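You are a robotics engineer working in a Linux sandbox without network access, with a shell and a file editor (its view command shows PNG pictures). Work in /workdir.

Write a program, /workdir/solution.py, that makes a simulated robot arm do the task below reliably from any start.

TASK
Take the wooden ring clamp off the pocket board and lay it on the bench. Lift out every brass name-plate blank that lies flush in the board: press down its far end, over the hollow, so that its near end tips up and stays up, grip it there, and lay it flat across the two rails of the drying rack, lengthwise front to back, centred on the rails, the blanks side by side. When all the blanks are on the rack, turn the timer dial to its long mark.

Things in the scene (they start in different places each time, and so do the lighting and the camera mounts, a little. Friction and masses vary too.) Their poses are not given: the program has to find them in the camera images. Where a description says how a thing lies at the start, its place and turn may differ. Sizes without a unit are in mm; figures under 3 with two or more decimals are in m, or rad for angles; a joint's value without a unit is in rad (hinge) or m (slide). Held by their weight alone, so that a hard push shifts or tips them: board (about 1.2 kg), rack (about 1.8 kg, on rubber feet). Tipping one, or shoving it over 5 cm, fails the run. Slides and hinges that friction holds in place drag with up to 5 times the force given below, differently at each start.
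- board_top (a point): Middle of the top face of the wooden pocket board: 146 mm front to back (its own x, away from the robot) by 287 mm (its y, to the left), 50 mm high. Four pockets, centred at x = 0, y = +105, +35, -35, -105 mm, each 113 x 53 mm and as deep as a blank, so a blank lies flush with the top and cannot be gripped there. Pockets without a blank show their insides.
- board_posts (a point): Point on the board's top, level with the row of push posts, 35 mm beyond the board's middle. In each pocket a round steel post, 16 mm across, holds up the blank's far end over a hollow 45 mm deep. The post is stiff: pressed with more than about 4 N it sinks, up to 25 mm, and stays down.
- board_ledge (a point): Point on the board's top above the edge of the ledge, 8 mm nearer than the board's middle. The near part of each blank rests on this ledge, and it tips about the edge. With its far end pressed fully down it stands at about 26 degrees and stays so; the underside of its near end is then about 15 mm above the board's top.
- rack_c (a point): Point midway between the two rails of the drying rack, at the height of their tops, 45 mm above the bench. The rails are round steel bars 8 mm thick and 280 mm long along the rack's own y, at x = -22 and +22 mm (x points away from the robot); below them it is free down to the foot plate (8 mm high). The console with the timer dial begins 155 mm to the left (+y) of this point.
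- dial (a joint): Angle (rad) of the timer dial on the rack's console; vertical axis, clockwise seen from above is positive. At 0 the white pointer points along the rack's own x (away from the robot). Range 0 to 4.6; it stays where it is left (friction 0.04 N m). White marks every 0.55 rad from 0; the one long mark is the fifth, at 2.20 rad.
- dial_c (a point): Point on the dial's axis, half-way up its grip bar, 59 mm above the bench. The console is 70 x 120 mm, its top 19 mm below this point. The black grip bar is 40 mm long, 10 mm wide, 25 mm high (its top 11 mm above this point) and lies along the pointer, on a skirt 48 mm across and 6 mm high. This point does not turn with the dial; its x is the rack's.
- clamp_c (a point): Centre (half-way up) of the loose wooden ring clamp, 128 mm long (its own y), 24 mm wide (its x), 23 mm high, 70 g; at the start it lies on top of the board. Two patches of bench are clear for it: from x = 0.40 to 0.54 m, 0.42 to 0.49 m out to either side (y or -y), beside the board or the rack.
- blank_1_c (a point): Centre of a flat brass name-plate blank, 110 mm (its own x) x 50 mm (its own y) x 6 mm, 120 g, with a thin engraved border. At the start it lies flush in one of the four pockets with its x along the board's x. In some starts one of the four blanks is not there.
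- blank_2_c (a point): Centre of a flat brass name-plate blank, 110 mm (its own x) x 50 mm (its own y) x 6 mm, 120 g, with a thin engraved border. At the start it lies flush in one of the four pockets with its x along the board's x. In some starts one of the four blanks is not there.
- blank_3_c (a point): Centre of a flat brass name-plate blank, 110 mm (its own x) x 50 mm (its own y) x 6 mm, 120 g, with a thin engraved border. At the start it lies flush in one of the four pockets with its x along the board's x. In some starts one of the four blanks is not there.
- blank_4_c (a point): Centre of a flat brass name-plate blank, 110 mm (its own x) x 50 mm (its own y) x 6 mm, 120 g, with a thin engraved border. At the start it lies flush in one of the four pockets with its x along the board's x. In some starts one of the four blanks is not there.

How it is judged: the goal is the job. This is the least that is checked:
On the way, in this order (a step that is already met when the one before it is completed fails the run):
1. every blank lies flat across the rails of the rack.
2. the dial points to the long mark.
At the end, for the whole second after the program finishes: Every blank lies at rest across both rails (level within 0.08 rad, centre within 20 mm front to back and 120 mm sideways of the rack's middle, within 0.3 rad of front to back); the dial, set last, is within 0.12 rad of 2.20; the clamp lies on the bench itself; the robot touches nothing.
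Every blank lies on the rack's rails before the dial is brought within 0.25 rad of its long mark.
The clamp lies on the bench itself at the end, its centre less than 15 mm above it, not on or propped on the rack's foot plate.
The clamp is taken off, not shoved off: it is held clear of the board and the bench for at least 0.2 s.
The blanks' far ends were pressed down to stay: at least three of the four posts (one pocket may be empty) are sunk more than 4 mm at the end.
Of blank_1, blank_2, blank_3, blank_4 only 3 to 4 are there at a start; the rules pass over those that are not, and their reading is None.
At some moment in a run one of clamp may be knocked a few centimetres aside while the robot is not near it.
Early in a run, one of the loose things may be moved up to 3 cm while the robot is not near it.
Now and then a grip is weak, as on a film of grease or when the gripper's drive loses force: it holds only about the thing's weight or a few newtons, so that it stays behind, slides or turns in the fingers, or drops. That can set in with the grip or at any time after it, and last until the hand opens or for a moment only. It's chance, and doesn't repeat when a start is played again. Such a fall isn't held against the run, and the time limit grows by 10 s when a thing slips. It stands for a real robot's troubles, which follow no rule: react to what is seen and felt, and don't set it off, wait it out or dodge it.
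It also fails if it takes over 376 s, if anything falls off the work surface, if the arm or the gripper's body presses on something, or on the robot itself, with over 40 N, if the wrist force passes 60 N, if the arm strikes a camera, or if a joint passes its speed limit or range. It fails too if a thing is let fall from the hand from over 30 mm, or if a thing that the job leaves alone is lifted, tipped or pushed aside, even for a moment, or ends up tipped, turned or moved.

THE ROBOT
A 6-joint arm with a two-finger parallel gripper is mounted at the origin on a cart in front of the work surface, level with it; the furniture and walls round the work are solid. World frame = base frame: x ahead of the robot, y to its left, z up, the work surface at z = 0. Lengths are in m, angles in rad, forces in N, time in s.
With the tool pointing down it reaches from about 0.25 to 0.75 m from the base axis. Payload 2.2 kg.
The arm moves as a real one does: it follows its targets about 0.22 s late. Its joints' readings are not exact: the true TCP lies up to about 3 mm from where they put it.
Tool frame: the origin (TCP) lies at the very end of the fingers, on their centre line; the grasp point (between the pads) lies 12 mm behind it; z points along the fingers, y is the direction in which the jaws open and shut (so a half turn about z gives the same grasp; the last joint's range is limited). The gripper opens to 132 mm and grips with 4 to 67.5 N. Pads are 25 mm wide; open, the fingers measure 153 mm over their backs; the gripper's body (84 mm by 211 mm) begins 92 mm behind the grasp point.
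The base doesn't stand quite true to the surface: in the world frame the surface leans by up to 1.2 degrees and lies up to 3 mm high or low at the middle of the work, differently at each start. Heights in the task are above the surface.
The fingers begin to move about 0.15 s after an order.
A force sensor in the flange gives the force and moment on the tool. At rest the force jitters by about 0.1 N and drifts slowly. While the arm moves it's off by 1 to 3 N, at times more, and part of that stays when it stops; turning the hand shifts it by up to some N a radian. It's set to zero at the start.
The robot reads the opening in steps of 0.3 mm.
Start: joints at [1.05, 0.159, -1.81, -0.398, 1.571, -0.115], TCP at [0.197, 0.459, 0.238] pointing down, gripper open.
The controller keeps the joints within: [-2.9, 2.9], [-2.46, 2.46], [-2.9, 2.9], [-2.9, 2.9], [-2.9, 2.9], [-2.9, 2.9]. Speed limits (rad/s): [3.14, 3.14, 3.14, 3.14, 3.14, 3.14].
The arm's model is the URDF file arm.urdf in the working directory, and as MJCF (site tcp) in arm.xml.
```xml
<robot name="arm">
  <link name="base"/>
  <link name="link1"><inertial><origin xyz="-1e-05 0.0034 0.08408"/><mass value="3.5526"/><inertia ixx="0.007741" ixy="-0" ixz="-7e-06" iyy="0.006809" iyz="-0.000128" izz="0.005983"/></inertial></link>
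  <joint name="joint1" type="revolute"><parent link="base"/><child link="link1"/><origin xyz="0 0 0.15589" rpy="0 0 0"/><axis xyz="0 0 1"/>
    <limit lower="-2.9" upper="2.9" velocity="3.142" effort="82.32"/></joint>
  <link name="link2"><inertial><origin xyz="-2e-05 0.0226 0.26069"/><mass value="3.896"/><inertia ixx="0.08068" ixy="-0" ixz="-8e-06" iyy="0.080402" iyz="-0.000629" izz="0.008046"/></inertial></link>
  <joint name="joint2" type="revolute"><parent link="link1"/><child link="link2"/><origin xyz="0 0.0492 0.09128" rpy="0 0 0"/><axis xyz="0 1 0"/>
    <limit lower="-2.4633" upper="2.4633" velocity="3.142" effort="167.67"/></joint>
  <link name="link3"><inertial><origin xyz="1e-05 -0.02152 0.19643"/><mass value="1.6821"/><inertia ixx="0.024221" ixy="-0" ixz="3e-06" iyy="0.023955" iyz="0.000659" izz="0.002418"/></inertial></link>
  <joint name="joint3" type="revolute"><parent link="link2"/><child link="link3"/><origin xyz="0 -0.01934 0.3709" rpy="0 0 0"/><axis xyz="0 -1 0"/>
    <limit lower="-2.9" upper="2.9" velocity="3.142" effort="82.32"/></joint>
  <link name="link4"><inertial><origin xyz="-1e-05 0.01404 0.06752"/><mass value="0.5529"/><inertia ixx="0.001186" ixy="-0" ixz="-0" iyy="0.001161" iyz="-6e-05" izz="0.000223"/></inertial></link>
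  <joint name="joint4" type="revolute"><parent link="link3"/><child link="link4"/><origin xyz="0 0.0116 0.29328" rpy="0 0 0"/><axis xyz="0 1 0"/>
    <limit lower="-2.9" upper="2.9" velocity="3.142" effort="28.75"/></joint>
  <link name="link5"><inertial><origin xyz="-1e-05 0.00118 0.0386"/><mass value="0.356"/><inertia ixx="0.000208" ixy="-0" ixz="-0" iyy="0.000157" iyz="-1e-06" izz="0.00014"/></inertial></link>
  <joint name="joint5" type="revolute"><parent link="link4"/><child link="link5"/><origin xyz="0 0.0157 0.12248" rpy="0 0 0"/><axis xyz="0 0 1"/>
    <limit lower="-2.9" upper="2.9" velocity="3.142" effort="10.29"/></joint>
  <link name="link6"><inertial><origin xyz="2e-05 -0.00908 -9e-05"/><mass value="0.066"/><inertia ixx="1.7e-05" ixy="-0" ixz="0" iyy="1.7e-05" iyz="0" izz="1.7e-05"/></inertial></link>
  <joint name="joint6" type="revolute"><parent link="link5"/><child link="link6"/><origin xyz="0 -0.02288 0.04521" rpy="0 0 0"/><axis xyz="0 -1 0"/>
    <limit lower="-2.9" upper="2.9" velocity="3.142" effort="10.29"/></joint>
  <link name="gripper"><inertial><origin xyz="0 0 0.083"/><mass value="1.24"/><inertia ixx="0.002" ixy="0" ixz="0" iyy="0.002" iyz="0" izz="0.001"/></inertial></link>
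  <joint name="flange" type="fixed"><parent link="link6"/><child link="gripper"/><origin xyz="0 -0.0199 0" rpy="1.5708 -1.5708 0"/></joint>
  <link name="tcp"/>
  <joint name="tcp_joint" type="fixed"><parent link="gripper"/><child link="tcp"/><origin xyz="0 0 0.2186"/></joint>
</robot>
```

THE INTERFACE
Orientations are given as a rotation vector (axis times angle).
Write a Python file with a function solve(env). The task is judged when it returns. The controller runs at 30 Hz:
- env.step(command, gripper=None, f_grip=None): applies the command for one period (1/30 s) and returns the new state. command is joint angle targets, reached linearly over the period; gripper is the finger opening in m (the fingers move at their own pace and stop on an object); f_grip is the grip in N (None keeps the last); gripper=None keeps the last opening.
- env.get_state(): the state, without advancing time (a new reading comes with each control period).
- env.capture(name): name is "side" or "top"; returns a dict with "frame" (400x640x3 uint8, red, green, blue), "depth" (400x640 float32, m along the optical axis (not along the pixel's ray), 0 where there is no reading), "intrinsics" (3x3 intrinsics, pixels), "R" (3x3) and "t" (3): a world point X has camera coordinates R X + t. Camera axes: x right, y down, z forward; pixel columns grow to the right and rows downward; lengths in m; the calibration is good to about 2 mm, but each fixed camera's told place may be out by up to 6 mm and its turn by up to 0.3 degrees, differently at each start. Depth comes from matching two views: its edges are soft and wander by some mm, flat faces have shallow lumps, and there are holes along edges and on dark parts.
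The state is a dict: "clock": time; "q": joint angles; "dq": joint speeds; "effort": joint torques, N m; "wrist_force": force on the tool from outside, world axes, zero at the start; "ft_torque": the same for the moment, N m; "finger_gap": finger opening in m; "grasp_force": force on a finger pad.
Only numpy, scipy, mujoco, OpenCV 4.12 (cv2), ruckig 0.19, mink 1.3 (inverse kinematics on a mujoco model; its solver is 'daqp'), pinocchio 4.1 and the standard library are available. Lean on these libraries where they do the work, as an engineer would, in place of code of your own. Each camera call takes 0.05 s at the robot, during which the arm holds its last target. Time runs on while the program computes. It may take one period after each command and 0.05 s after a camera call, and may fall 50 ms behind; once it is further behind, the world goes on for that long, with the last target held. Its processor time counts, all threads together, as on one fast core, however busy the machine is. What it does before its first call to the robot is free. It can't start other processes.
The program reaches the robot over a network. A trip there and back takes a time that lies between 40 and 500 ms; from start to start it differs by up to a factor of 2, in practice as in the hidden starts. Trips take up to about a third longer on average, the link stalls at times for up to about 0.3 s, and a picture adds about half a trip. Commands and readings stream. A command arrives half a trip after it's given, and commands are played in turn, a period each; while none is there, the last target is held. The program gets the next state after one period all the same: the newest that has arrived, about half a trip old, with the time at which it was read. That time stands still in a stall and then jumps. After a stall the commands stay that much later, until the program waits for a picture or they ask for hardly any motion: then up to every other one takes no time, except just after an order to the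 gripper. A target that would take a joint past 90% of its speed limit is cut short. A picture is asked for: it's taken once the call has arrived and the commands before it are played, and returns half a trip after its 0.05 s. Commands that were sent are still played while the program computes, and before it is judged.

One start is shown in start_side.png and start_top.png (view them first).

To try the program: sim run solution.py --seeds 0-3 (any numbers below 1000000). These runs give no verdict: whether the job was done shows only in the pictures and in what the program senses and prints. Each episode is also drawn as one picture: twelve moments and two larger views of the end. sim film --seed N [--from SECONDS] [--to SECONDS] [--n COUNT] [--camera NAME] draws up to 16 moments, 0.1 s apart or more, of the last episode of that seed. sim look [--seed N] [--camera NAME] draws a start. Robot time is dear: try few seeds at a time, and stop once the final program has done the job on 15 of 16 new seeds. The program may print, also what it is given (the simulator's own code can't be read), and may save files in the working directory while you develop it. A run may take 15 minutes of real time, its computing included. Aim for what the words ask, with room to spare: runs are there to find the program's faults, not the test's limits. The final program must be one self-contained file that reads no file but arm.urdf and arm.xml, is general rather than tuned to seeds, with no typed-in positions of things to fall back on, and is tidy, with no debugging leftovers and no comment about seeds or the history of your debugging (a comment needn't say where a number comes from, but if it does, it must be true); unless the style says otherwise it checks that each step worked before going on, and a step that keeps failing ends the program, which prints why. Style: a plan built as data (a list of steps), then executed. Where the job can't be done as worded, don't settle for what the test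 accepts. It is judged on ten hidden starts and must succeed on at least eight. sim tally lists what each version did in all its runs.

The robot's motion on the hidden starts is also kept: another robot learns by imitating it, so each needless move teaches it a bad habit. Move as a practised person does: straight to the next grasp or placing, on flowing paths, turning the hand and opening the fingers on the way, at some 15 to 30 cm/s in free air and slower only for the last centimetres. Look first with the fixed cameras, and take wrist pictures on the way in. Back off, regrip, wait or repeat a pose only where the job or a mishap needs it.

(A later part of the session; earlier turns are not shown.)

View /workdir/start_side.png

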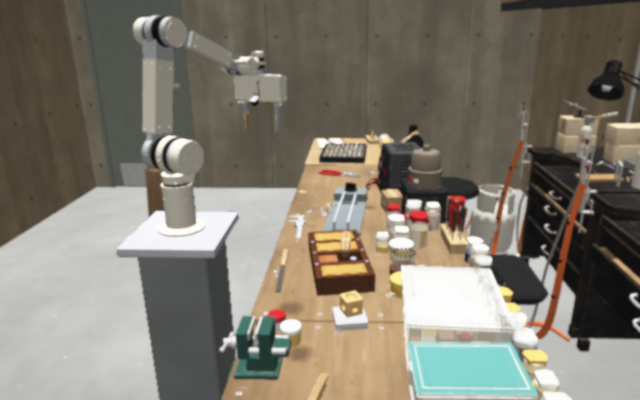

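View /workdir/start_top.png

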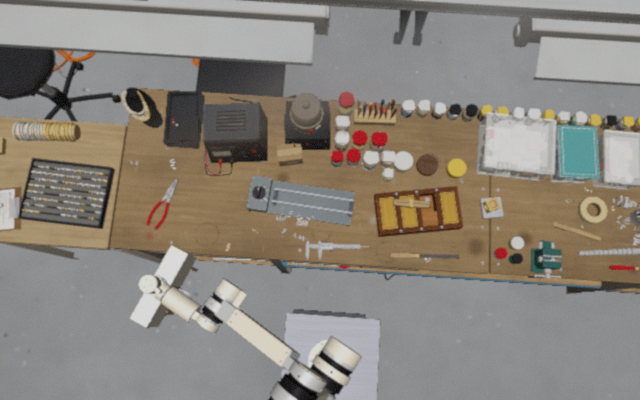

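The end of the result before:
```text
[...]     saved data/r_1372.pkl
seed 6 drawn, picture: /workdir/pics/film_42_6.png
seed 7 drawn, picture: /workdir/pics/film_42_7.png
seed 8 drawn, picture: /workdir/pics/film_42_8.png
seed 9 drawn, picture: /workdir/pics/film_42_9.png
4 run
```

```bash
cd /workdir; cp data/r_68924.pkl data/r_b6.pkl; cp data/r_7336.pkl data/r_b7.pkl; cp data/r_76112.pkl data/r_b8.pkl; cp data/r_1372.pkl data/r_b9.pkl; python - <<'E'
from dev.lg import *
S=[]
for n in ('b7','b8','b9'):
    log,pics,marks=load(n)
    k=[m[1] for m in marks if m[0]=='measure_droop'][0];i=[i for i,p in enumerate(pics) if p[3]==k][0];S+=[pics[i],pics[i+1]];print(n,pics[i][2]['clock'])
    S+=[pics[[m[2] for m in marks if m[0]=='job'][0]-2]]
    show(log,k-60,pics[i+1][3],10)
    gp=np.array([l[2]['finger_gap'] for l in log])
    if n!='b9':
        k=[m[1] for m in marks if m[0]=='stand_back'][1];j=max(j for j in range(k) if gp[j]>.02);print('clamp');show(log,j-36,j+4,6)
sheet(S)
E
```

View /workdir/pics/a.png

```text
b7 31.5
754 29.19 [499.6 -60.8  62.4] [499.6 -61.4  53.2] [-0.8 -5.5  0.4] [-0.4  -0.01 -0.07] 49.4 50
764 29.55 [498.8 -60.6 129. ] [496.1 -60.5  55.5] [-0.7 -8.2 -2.7] [-0.94  0.1  -0.13] 49.4 50
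774 29.88 [498.1   6.1 172.2] [495.5 -59.5 107.1] [-0.3 -5.4 -3.2] [-0.17  0.07 -0.05] 49.4 50
784 30.23 [498.   94.  173.8] [499.5 -12.3 166. ] [-0.6 -4.  -0.5] [-0.17  0.05 -0.05] 50.0 4
794 30.55 [497.9 181.9 175.3] [498.9  71.3 171.9] [-0.3 -4.7 -1.5] [-0.1   0.06 -0.06] 49.1 51
804 30.88 [497.7 253.4 176.6] [499.3 158.8 176.3] [-0.6 -5.  -0.1] [-0.12  0.26 -0.06] 48.7 50
814 31.54 [497.7 267.5 176.8] [497.3 264.  176.2] [-1.  -4.1 -0.9] [-0.12  0.44 -0.04] 48.7 50
824 31.88 [522.4 269.4 177.2] [497.7 267.2 176.7] [-1.3 -4.3 -0.9] [-0.14  0.46 -0.05] 48.7 50
834 32.2 [561.6 272.4 172.5] [515.1 272.2 178.3] [-1.9 -4.4 -0.8] [-0.14  0.48 -0.04] 48.7 50
844 32.52 [573.3 273.9 137.2] [552.3 275.1 175.9] [-1.9 -3.6 -0.7] [-0.14  0.41 -0.05] 48.7 50
854 32.87 [573.2 274.1 126.7] [572.6 274.8 145.3] [-1.3 -4.  -0.9] [-0.15  0.43 -0.05] 48.7 50
864 33.2 [556.1 272.8 126.9] [573.7 274.3 128.3] [-1.2 -4.2 -0.6] [-0.13  0.47 -0.05] 49.7 10
874 33.52 [536.8 271.4 122. ] [561.2 269.9 123.7] [-0.9 -4.6 -0.9] [-0.15  0.41 -0.06] 49.7 10
884 33.88 [520.  270.3 111.4] [540.5 271.2 122.8] [-1.4 -4.1 -0.3] [-0.13  0.3  -0.07] 49.7 10
894 34.2 [507.1 269.5  96.2] [527.7 271.  119.8] [-1.4 -8.  15.9] [-0.69 -0.67 -0.25] 49.7 10
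904 34.54 [499.6 269.3  77.7] [512.1 270.5 107. ] [-2.1 -4.5  1.2] [-0.13  0.37 -0.06] 50.0 10
914 34.87 [498.1 269.5  58.5] [502.1 269.8  86.9] [-14.1 -10.   14.4] [-1.29  2.28 -0.27] 50.7 10
924 35.2 [498.2 269.5  55.1] [502.6 270.6  71.3] [-6.  -9.4 18.9] [-0.81  0.08 -0.14] 51.7 10
934 35.53 [498.2 269.6  52.8] [503.1 271.2  65.3] [-5.3 -8.3 20.5] [-0.6  -0.1  -0.05] 52.3 11
944 35.88 [498.2 269.6  50.4] [503.2 271.4  62.8] [-5.4 -7.9 20.6] [-0.52 -0.13  0.  ] 52.6 11
954 36.21 [498.3 269.7  48.1] [503.2 271.5  60.4] [-5.  -7.4 20. ] [-0.35 -0.2   0.08] 53.0 10
964 36.53 [498.3 269.7  45.8] [503.1 271.7  58.1] [-5.5 -7.3 20.1] [-0.34 -0.08  0.09] 53.3 10
974 36.86 [498.3 269.7  43.4] [503.1 271.8  55.8] [-5.7 -7.  20.4] [-0.27 -0.07  0.11] 53.3 10
984 37.2 [498.3 269.8  42.1] [503.2 271.8  53.5] [-5.8 -7.4 21. ] [-0.29 -0.06  0.09] 53.3 10
994 37.53 [498.3 269.8  42.1] [502.9 271.8  51.4] [-6.1 -6.9 20.5] [-0.32  0.03  0.12] 53.0 10
1004 37.88 [498.3 269.8  42.1] [502.9 271.7  51.2] [-5.2 -6.5 19.9] [-0.22 -0.15  0.14] 53.0 10
clamp
317 12.85 [ 495.  -411.6    0.8] [ 496.4 -414.    39.1] [-0.4 -3.3 -1. ] [-0.13 -0.01 -0.05] 50.0 0
323 13.05 [ 495.  -411.6    0.8] [ 496.6 -412.8   11.4] [-0.2 -3.9 -0.5] [-0.13  0.01 -0.03] 50.0 0
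329 13.26 [ 495.  -411.6    0.8] [ 496.  -411.8    3. ] [-0. -4.  0.] [-0.13  0.01 -0.04] 50.0 0
335 13.75 [ 495.  -411.6    1.1] [ 495.6 -411.2    1.1] [-0.4 -3.8  0.7] [-0.11  0.06 -0.04] 24.4 15
341 13.96 [ 494.8 -411.9   14. ] [ 495.6 -411.2    1.1] [-0.1 -4.3  0.6] [-0.16  0.02 -0.04] 24.4 3
347 14.17 [ 494.4 -412.5   50.8] [ 495.6 -411.2    1. ] [-0.  -4.5  0.6] [-0.17  0.01 -0.04] 24.4 3
353 14.37 [ 489.5 -420.9  102. ] [ 493.4 -409.    12. ] [ 0.2 -3.7 -2. ] [-0.16  0.02 -0.03] 24.0 3
b8 32.875
774 30.58 [468.4 121.5 170.6] [464.2 163.4  81.4] [-3.1  6.4 -2.5] [-0.03  0.01 -0.09] 49.1 50
784 30.9 [466.8  32.7 172.1] [467.6 142.7 149.6] [-5.1  7.3 -1.8] [ 0.05  0.17 -0.09] 49.1 50
794 31.24 [465.2 -56.2 172.2] [467.3  60.3 168.9] [-4.6  7.1 -1.4] [-0.05  0.11 -0.09] 49.7 4
804 31.57 [ 463.5 -145.1  172.3] [465.8 -27.9 169.8] [-2.3  7.7 -2. ] [-0.04  0.11 -0.08] 48.7 50
814 31.91 [ 461.9 -234.   172.4] [ 464.  -116.3  173.3] [-3.7  7.7 -2.7] [-0.05  0.17 -0.08] 48.7 50
824 32.24 [ 460.6 -307.2  172.5] [ 460.1 -203.2  170.8] [-3.   8.  -2.6] [-0.03  0.26 -0.09] 48.7 50
834 32.9 [ 460.4 -322.3  172.5] [ 459.5 -318.7  171.9] [-4.1  8.5 -3.7] [-0.04  0.37 -0.09] 48.7 50
844 33.26 [ 485.1 -323.1  172.3] [ 460.3 -321.8  172.4] [-4.2  9.3 -4. ] [ 0.    0.38 -0.09] 48.7 50
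854 33.58 [ 524.3 -324.4  166.9] [ 472.8 -326.5  174.1] [-4.6  9.3 -3.3] [-0.02  0.41 -0.09] 48.7 50
864 33.92 [ 535.6 -324.8  131.5] [ 511.8 -326.   171.2] [-3.9  9.4 -3.7] [-0.    0.35 -0.08] 48.7 50
874 34.26 [ 535.2 -324.8  120.8] [ 535.5 -326.3  144.9] [-5.8 10.  -4.3] [ 0.05  0.9  -0.09] 48.7 50
884 34.58 [ 518.1 -324.2  121.4] [ 535.5 -325.2  122.5] [-4.1  9.1 -3.6] [-0.02  0.46 -0.09] 49.7 10
894 34.92 [ 498.7 -323.6  116.9] [ 524.4 -321.   118. ] [-3.7  9.  -4.2] [ 0.01  0.35 -0.07] 49.7 10
904 35.24 [ 481.5 -323.   106.8] [ 505.4 -323.6  118.6] [-4.2  9.1 -3.6] [-0.01  0.37 -0.08] 49.7 10
914 35.58 [ 468.3 -322.6   91.9] [ 488.5 -323.8  112.4] [-2.7 10.6  4.6] [ 0.32 -0.39  0.03] 49.7 10
924 35.92 [ 460.3 -322.4   73.7] [ 477.2 -326.9  108.6] [-6.4 11.3 16.8] [ 0.39 -0.3   0.04] 49.7 10
934 36.26 [ 458.3 -322.4   54.5] [ 463.  -323.4   82.6] [-4.5  8.9 -1. ] [-0.02  0.27 -0.08] 49.7 10
944 36.58 [ 458.3 -322.4   51.1] [ 458.8 -322.4   60.7] [-4.4  9.  -2.2] [-0.02  0.27 -0.08] 49.7 10
954 36.89 [ 458.4 -322.4   61.7] [ 459.2 -322.5   53.3] [-3.3  9.   2.1] [-0.06 -0.27 -0.1 ] 49.7 10
clamp
296 12.56 [498.8 318.7  58.9] [497.4 322.9  70.4] [-0.9  1.5 -0.5] [-0.01 -0.01 -0.03] 79.9 0
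302 12.74 [498.8 318.7  58.9] [498.3 320.6  62.2] [-0.5  1.1 -0.4] [-0.01 -0.   -0.02] 79.9 0
308 13.36 [498.8 318.7  58.9] [498.9 318.7  59. ] [-0.7  1.3 -0.1] [-0.   -0.01 -0.02] 47.1 0
314 13.54 [498.8 318.7  59.7] [498.9 318.6  58.9] [-0.8  1.1 -0. ] [ 0.   -0.02 -0.03] 21.8 15
320 13.75 [498.9 318.7  76.5] [498.9 318.6  58.9] [-0.6  1.2 -0.1] [-0.01 -0.04 -0.03] 22.1 1
326 13.96 [497.5 327.1 111.7] [498.8 318.6  58.9] [-0.4  1.4  0.1] [ 0.01 -0.08 -0.03] 22.1 1
332 14.15 [491.1 358.5 119.9] [495.  316.7  68.4] [-1.9  0.8 -1.7] [ 0.01 -0.01 -0.02] 21.8 1
b9 26.8667
637 24.59 [468.3 -43.8 112.3] [467.4 -44.5  54.1] [-0.9 -6.5 -0.3] [-0.75 -0.64  0.01] 49.4 50
647 24.91 [473.    8.4 171.4] [463.7 -43.2  87.4] [-3.6 -3.1 -2.8] [-0.01 -0.02  0.1 ] 49.4 50
657 25.24 [480.2  97.5 171.2] [470.2 -15.7 155.9] [-3.5 -4.5 -0.8] [-0.08  0.02  0.09] 49.4 50
667 25.59 [487.4 186.5 170.7] [479.4  72.1 171.9] [-4.  -3.9 -0.3] [-0.03  0.15  0.1 ] 50.0 4
677 25.92 [494.7 275.5 170.2] [483.1 154.7 168.9] [-3.8 -3.1 -1.7] [-0.04  0.14  0.09] 49.1 50
687 26.24 [500.5 346.9 169.8] [491.2 239.3 168.7] [-3.4 -3.3 -1.6] [-0.03  0.23  0.1 ] 49.1 50
697 26.92 [501.6 360.3 169.7] [501.1 356.5 169.1] [-3.8 -3.2 -0.9] [-0.    0.36  0.1 ] 49.1 50
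707 27.25 [526.2 362.7 169.5] [501.5 359.9 169.7] [-4.3 -3.4 -1. ] [-0.03  0.38  0.1 ] 49.1 50
717 27.58 [565.3 366.6 164.2] [517.5 365.5 170.8] [-4.1 -3.6 -1.2] [-0.04  0.4   0.11] 49.1 50
727 27.93 [576.8 367.6 128.9] [556.3 369.2 167.5] [-4.3 -3.9 -1. ] [-0.04  0.34  0.1 ] 49.1 50
737 28.25 [576.5 367.5 117.9] [575.6 368.6 138.8] [-3.8 -3.1 -1.8] [-0.05  0.36  0.1 ] 49.1 50
747 28.59 [559.4 365.8 118.6] [576.9 367.8 119.5] [-3.5 -3.1 -1.5] [-0.02  0.34  0.1 ] 49.7 10
757 28.91 [540.1 363.9 114.3] [565.9 362.7 114.6] [-3.8 -4.4 -1.6] [-0.07  0.27  0.08] 49.7 10
767 29.26 [522.9 362.1 104.2] [544.9 363.9 115.4] [-2.9 -3.4 -0.5] [-0.06  0.07  0.06] 49.7 10
777 29.58 [509.7 360.7  89.4] [527.2 362.8 107.2] [-2.6 -4.4  0.3] [-0.03  0.07  0.07] 49.7 10
787 29.92 [501.7 359.9  71.2] [513.9 361.8  97.8] [-3.2 -3.1  1.1] [-0.06  0.07  0.09] 49.7 10
797 30.26 [499.6 359.6  52.1] [503.5 360.3  76.2] [-2.9 -2.9  0.7] [0.   0.11 0.09] 49.7 10
807 30.58 [499.5 359.6  48.7] [499.9 359.7  56.8] [-3.6 -3.8  0.8] [-0.    0.15  0.11] 49.7 10
817 30.91 [499.5 359.6  46.4] [499.6 359.6  49.7] [-3.8 -3.2  1.6] [-0.04  0.18  0.09] 49.7 10
827 31.25 [499.5 359.6  44. ] [499.5 359.6  47. ] [-4.3 -3.1  1.4] [-0.    0.19  0.1 ] 49.7 10
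837 31.58 [499.5 359.5  41.7] [499.5 359.6  44.6] [-4.5 -3.4  1.3] [-0.01  0.22  0.11] 49.7 10
847 31.9 [499.5 359.6  44.4] [500.  359.8  43.3] [-5.2 -4.1  6.3] [-0.19  0.11  0.05] 49.7 10
```

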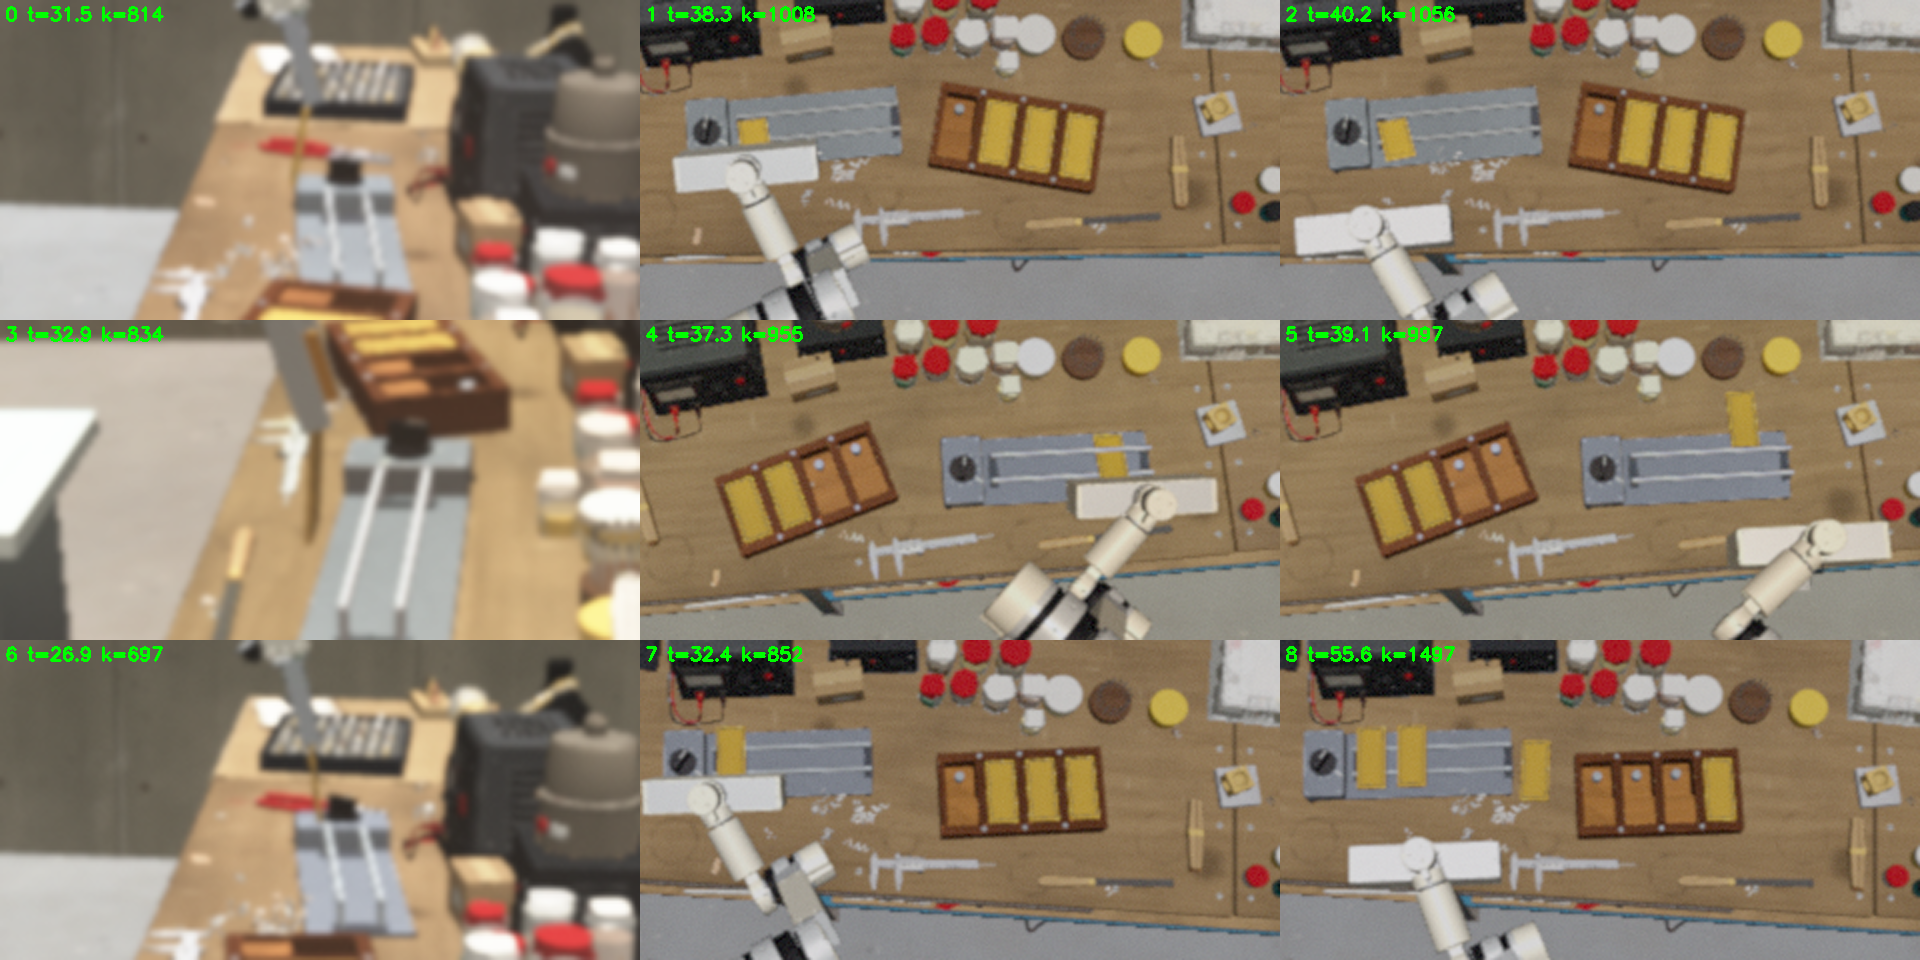

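```bash
cd /workdir; python - <<'E'
from dev.rp import *
e,J=job('a6');e.i=8;v=J.look();print(v.palette,goldenness(np.array(v.palette)))
p=np.array([.532,-.295,-.06])
for im in (v.brass,goldenness(v.rgb),v.yellow,v.height*1e3):print(v.patch(im,p,(.08,.08),.05).mean(0).round(2))
print(v.patch(v.rgb,p,(.08,.03),.05).mean((0,1)))
for n in ('b6','b7','b8','b9','a0','a1','a2','30187','51068'):
    e,J=job(n);e.i=2;J.look();e.i=max(i for i,p in enumerate(e.pics) if p[0]=='top');v=J.look();g=goldenness(np.array(v.palette))
    print(n,np.array([(v.patch(goldenness(v.rgb),part(J.rack,0,s.arguments[1]),(.08,.03),.05).mean()-g[0])/(g[1]-g[0]) for s in make_plan(J) if len(s.arguments)==2]),'pocket',np.array([(v.patch(goldenness(v.rgb),part(J.board,-.03,y),(.03,.03),.05).mean()-g[0])/(g[1]-g[0]) for y in POCKETS_Y]),'rack',(v.patch(goldenness(v.rgb),part(J.rack,0.04,.19),(.01,.03),.04).mean()-g[0])/(g[1]-g[0]),'noise',v.patch(goldenness(v.rgb),np.r_[.4,.3,0],(.03,.03),0).std()/(g[1]-g[0]))
E
```

```text
Palette(bench=array([133.374 , 111.4404,  82.3516], dtype=float32), brass=array([169.125 , 139.5078,  61.6094], dtype=float32)) [0.1078 0.5554]
[0.   0.   0.   0.   0.   0.02 0.4  0.92 1.   1.   1.   1.   1.   1.   1.   1.   1.   1.   1.   0.95 0.73 0.2  0.   0.   0.   0.   0.   0.  ]
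[-0.02 -0.02 -0.03 -0.03  0.02  0.15  0.3   0.41  0.47  0.5   0.5   0.5   0.5   0.5   0.5   0.5   0.5   0.49  0.47  0.43  0.36  0.22  0.05 -0.02 -0.03 -0.03 -0.03 -0.03]
[-5.45 -5.43 -5.97 -3.42  8.81 31.9  50.19 63.28 71.07 74.51 75.08 74.55 73.87 74.05 73.93 74.2  74.08 73.86 71.43 65.28 58.1  41.4  15.22 -1.32 -5.45 -5.94 -5.52 -5.66]
[19.08 22.   26.97 33.59 38.47 41.46 43.83 45.98 47.67 48.23 48.15 48.48 48.9  49.43 49.78 49.9  49.1  47.91 44.61 41.1  36.7  31.4  26.64 22.55 19.52 18.35 17.83 18.31]
[170.1254 141.3592  67.7765]
b6 [0.9458 0.9002 0.8716] pocket [0.1826 0.17   0.1394 0.1102] rack -0.27760893 noise 0.04487608
b7 [0.9956 0.999  0.9956 1.0009] pocket [0.1002 0.1144 0.1131 0.1188] rack -0.22140257 noise 0.044646345
b8 [1.0614 1.0502 1.0507] pocket [0.0475 0.0455 0.0359 0.0461] rack -0.41510236 noise 0.2199274
b9 [ 1.0134  1.0003 -0.2896 -0.2589] pocket [-0.1894  0.2145  0.2134  0.9773] rack -0.30474392 noise 0.047417503
a0 [1.0231 1.0044 1.0093] pocket [ 0.1116  0.0999  0.1031 -0.0054] rack -0.2198204 noise 0.061439417
a1 [1.1219 1.0942 1.0447] pocket [0.0808 0.0802 0.0896 0.0702] rack -0.42359343 noise 0.05964494
a2 [1.0046 1.0089 1.012 ] pocket [0.204  0.1977 0.2074 0.1987] rack -0.19392477 noise 0.036464013
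30187 [1.0187 1.0198 1.0268] pocket [0.1461 0.1598 0.1681 0.1756] rack -0.270765 noise 0.055593215
51068 [0.9927 0.9982 0.9961 0.9877] pocket [0.0928 0.0821 0.0914 0.0946] rack -0.22857086 noise 0.03766855
```

```bash
cd /workdir; python - <<'E'
from dev.ed import *
rep("        return np.clip(((goldenness(self.rgb) - bench) / (brass - bench) - 0.3) / 0.35, 0, 1)","""        share = (goldenness(self.rgb) - bench) / (brass - bench)
        ground = np.clip(cv2.erode(cv2.blur(share, (3, 3)), np.ones((7, 7))), -0.3, 0.0)
        return np.clip((share - ground / 2 - 0.3) / 0.35, 0, 1)""")
rep("0.1 * np.abs(poses[:, 5])","0.2 * np.abs(poses[:, 5])")
between("def support_height","def find_clamp","")
rep("""    def sees_dial(""","""    def skyline(self, xy, margin):
        \"\"\"Height of the tallest known thing within `margin` of each bench point.\"\"\"
        boxes = [(self.board, BOARD_SIZE, BOARD_TOP),
                 (part(self.rack, 0, FOOT_Y), np.add(FOOT_SIZE, (0, 0.006)), FOOT_TOP),
                 (part(self.rack, 0, DIAL_Y), CONSOLE_SIZE, CONSOLE_TOP),
                 (part(self.rack, 0, DIAL_Y), (2 * SKIRT_RADIUS,) * 2, SKIRT_TOP),
                 (part(self.rack, 0, DIAL_Y) - (0, 0, self.dial), BAR_SIZE, BAR_TOP)]
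        boxes += [(part(self.rack, x, 0), (RAIL_THICK, RAIL_LENGTH + 0.006), RAIL_TOP)
                  for x in (RAIL_X, -RAIL_X)]
        boxes += [(part(self.rack, 0, y), BLANK_SIZE, RAIL_TOP + BLANK_THICK) for y in self.filled]
        return np.max([top * covers(pose, size, xy, margin) for pose, size, top in boxes], axis=0)

    def sees_dial(""")
rep("BAR_TOP, BAR_WIDTH = 0.190, 0.024, 0.046, 0.070, 0.010","BAR_TOP = 0.190, 0.024, 0.046, 0.070\nBAR_SIZE = (0.040, 0.010)")
rep("confirm_grip(BAR_WIDTH","confirm_grip(BAR_SIZE[1]");rep("> BAR_WIDTH","> BAR_SIZE[1]")
rep("        return blank, full(part(middle, GRIP_X, 0), BOARD_TOP + 0.002)","        return Grip(blank, full(part(middle, GRIP_X, 0), BOARD_TOP + 0.002), BLANK_SIZE[1])")
rep('"""The pose of a blank that stands tipped about `middle`, and the grip on its raised end."""','"""The grip on the raised end of a blank that stands tipped in the pocket at `middle`."""')
rep("class Job:",'''Grip = namedtuple("Grip", "blank hand width")  # two full poses, and the gap between the pads
STRAY_ROOM = 0.009  # by how much the fingers open wider than a stray blank


def finger_tips(grip):
    """Points on the ends of the fingers, opened round a stray blank."""
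    inner = (grip.width + STRAY_ROOM) / 2
    return body_points(grip.hand, np.array([
        (x, side * y, 0) for x in np.linspace(-PAD_WIDTH / 2, PAD_WIDTH / 2, 5)
        for y in (inner, inner + FINGER_THICK) for side in (1, -1)]))


class Job:''')
between("    def grip_on_stray","        arm.order_grip(BLANK_GRIP)",'''    def grip_on_stray(self, blank):
        """The best grip on a stray blank that the things beside it allow.

        Across the middle is preferred, then across a part nearer an end, then from end to end.
        """
        if abs(blank[5]) < 0.25:
            blank = np.r_[blank[:4], blank[4] if abs(blank[4]) > 0.07 else 0.0, 0.0]
        # The hand's pitch on the rack, where the blank is level, has to stay within these bounds.
        upright = Rotation.from_euler("Y", -np.clip(blank[4], -0.45, 0.85))
        across = (attitude(blank) * upright).as_euler("ZYX")
        options = [(abs(x), x, across, BLANK_SIZE[1]) for x in np.linspace(GRIP_X, -GRIP_X, 9)]
        if np.abs(blank[4:]).max() < 0.25:
            quarter = Rotation.from_euler("Z", np.pi / 2 if blank[3] < 0 else -np.pi / 2)
            options.append((0.03, 0.0, (attitude(blank) * quarter).as_euler("ZYX"), BLANK_SIZE[0]))
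        rated = []
        for cost, x, angles, width in options:
            hand = np.r_[blank[:3] + attitude(blank).apply([x, 0, 0]), angles]
            tips = finger_tips(Grip(blank, hand, width))
            room = [min(np.min(tips[:, 2] - self.skyline(tips, margin)), 0.008)
                    for margin in (0.0, 0.002, 0.005)]
            cost -= 5 * room[0] + 10 * min(room[0], 0) + 2 * min(room[1], 0) + min(room[2], 0)
            rated.append((cost, Grip(blank, lifted(hand, -max(room[0] - 0.001, 0)), width)))
        return min(rated, key=lambda option: option[0])[1]

    def reach_stray(self, view, pocket):
        """Bring the open fingers round a blank that slipped or was laid badly."""
        arm = self.arm
        blank = self.locate_blank(view)
        x, y = within(part(self.board, 0, pocket), blank)
        if (abs(x) < 0.012 and abs(y) < 0.008 and abs(blank[3] - self.board[2]) < 0.12
                and abs(blank[4] - self.tilt) < 0.2):
            rim = outline((BLANK_SIZE[0] * np.cos(self.tilt), BLANK_SIZE[1]), BOARD_TOP)
            grip = self.grip_in_pocket(view.refine(blank[[0, 1, 3]], [(view.yellow, rim, 12)]))
            arm.reach(over(grip.hand, TRAVEL_Z), grip.hand, openings={0: 0.066})
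            return grip
        grip = self.grip_on_stray(blank)
        tips = finger_tips(grip)
        doubt = 0.005 + max(np.max(self.skyline(tips, 0.006) - tips[:, 2]), 0)
        arm.glide(over(lifted(grip.hand, 0.06), 0.14), lifted(grip.hand, doubt),
                  end_speed=PROBE, openings={0: grip.width + STRAY_ROOM})
        touch = arm.feel_down(doubt + 0.002, PROBE)
        if touch:
            arm.ease_off(touch.position[2] + 0.001)
            if touch.position[2] > grip.hand[2] + 0.010:
                raise StepFailed("the fingers met something on the way in")
        return grip._replace(hand=arm.pose)

    def swing_level(self, slot, down, droop):
        """Draw a hanging blank back over the far rail, which turns it level in a light grip."""
        arm = self.arm
        rail = full(part(self.rack, RAIL_X, slot), RAIL_TOP - RAIL_THICK / 2)
        arc = []
        for angle in np.linspace(min(droop + 0.3, np.pi / 2), 0.1, 9):
            tipped = np.r_[rail[:4], angle, 0]
            tipped[:3] -= attitude(tipped).apply([0.004 * np.sin(angle), 0, 0])
            arc.append(np.r_[carried(down, rail, tipped)[:3], down[3:]])
        beyond = arc[0] + np.r_[attitude(rail).apply([0.035 * np.sin(droop) ** 4, 0, 0]), 0, 0, 0]
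        arm.glide(over(beyond, arm.pose[2]), lifted(beyond, 0.015), speed=0.15, end_speed=0.05)
        arm.grip_force = PIVOT_GRIP
        arm.glide(beyond, *arc, speed=0.06, start_speed=0.05, end_speed=SET_DOWN)

    def rack_blank(self, attempt, pocket, slot):
        arm = self.arm
        if attempt == 0:
            grip = self.grip_in_pocket(part(self.board, 0, pocket))
            arm.reach(over(arm.pose, BOARD_TOP + 0.022), over(grip.hand, BOARD_TOP + 0.022),
                      grip.hand, speed=0.15, openings={1: 0.066})
        else:
            view = self.stand_back()
            if lies_on_rack(view, self.rack, slot):
                self.filled.append(slot)
                return
            grip = self.reach_stray(view, pocket)
''')
rep('arm.confirm_grip(BLANK_SIZE[1]','arm.confirm_grip(grip.width');rep("arm.lost(BLANK_SIZE[1])","arm.lost(grip.width)");rep('0.008, BLANK_SIZE[1], "blank"','0.008, grip.width, "blank"')
rep("carried(grip, blank, goal)","carried(grip.hand, grip.blank, goal)");rep("over(grip, CARRY_Z)","over(grip.hand, CARRY_Z)")
rep("        if not lies_on_rack(view, self.rack, slot):","        if not (lies_on_rack(view, self.rack, slot)\n                or lies_on_rack(self.stand_back(), self.rack, slot)):")
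rep("speed=CRUISE, end_speed=0.0, openings=None, abort=None):","speed=CRUISE, start_speed=0.0, end_speed=0.0, openings=None,\n              abort=None):")
rep("        now.target_position, now.target_velocity = [along[-1]], [end_speed]","        now.current_velocity, now.target_velocity = [start_speed], [end_speed]\n        now.target_position = [along[-1]]")
rep("np.arange(-14, 101, 2)","np.arange(-14, 111, 2)")
E
python dev/t3.py a6 b6 b7 b8 b9
```

View /workdir/pics/a.png

```text
a6 [ 0.5306 -0.2975  0.0521 -0.0246  0.0327 -0.0284] [ 0.5306 -0.2975  0.0451 -0.0246  0.      0.    ] 0.32
a6 [ 0.538  -0.2952  0.0517 -0.1447  0.0277 -0.0153] [ 0.538  -0.2952  0.046  -0.1447  0.      0.    ] 0.31
a6 [ 0.5382 -0.2945  0.0508 -0.3077  0.0071 -0.0136] [ 0.5382 -0.2945  0.046  -0.3077  0.      0.    ] 0.31
a6 [ 0.5383 -0.2917  0.0504 -0.6709 -0.0181 -0.0458] [ 0.5462 -0.2979  0.0434 -0.6709  0.      0.    ] 0.31
b6 [0.5287 0.03   0.0515 0.0538 0.0061 0.1623] [0.5287 0.03   0.051  0.0538 0.     0.    ] 0.31
b7 [0.5204 0.2751 0.0496 0.3028 0.739  0.1513] [0.5133 0.2729 0.0494 0.3028 0.     0.    ] 0.3
b7 [ 0.4583  0.1173  0.0061  0.1115 -0.0314  0.007 ] [0.4583 0.1173 0.001  0.1115 0.     0.    ] 0.3
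b8 [ 0.5824 -0.3235  0.0083 -0.0346  0.0936  0.004 ] [ 0.5824 -0.3235  0.0013 -0.0346  0.      0.    ] 0.3
b8 [ 0.5826 -0.3195  0.0084 -0.0206  0.0974  0.0014] [ 0.5826 -0.3195  0.0014 -0.0206  0.      0.    ] 0.3
b8 [ 0.4288 -0.311   0.0278 -0.0383 -0.4782  0.0139] [ 0.4288 -0.311   0.0208 -0.0383 -0.0282 -0.    ] 0.3
b9 [0.5501 0.0776 0.0039 0.0209 0.0031 0.0039] [ 0.5501  0.0776  0.001  -1.5499  0.      0.    ] 0.31
b9 [ 0.5493  0.0778  0.0044  0.0117  0.0136 -0.0077] [ 0.5493  0.0778  0.001  -1.5591  0.      0.    ] 0.31
b9 [0.5493 0.0777 0.005  0.0042 0.0237 0.0016] [ 0.5493  0.0777  0.001  -1.5666  0.      0.    ] 0.31
b9 [0.5502 0.0776 0.0046 0.0128 0.0091 0.0032] [ 0.5502  0.0776  0.001  -1.558   0.      0.    ] 0.31
```

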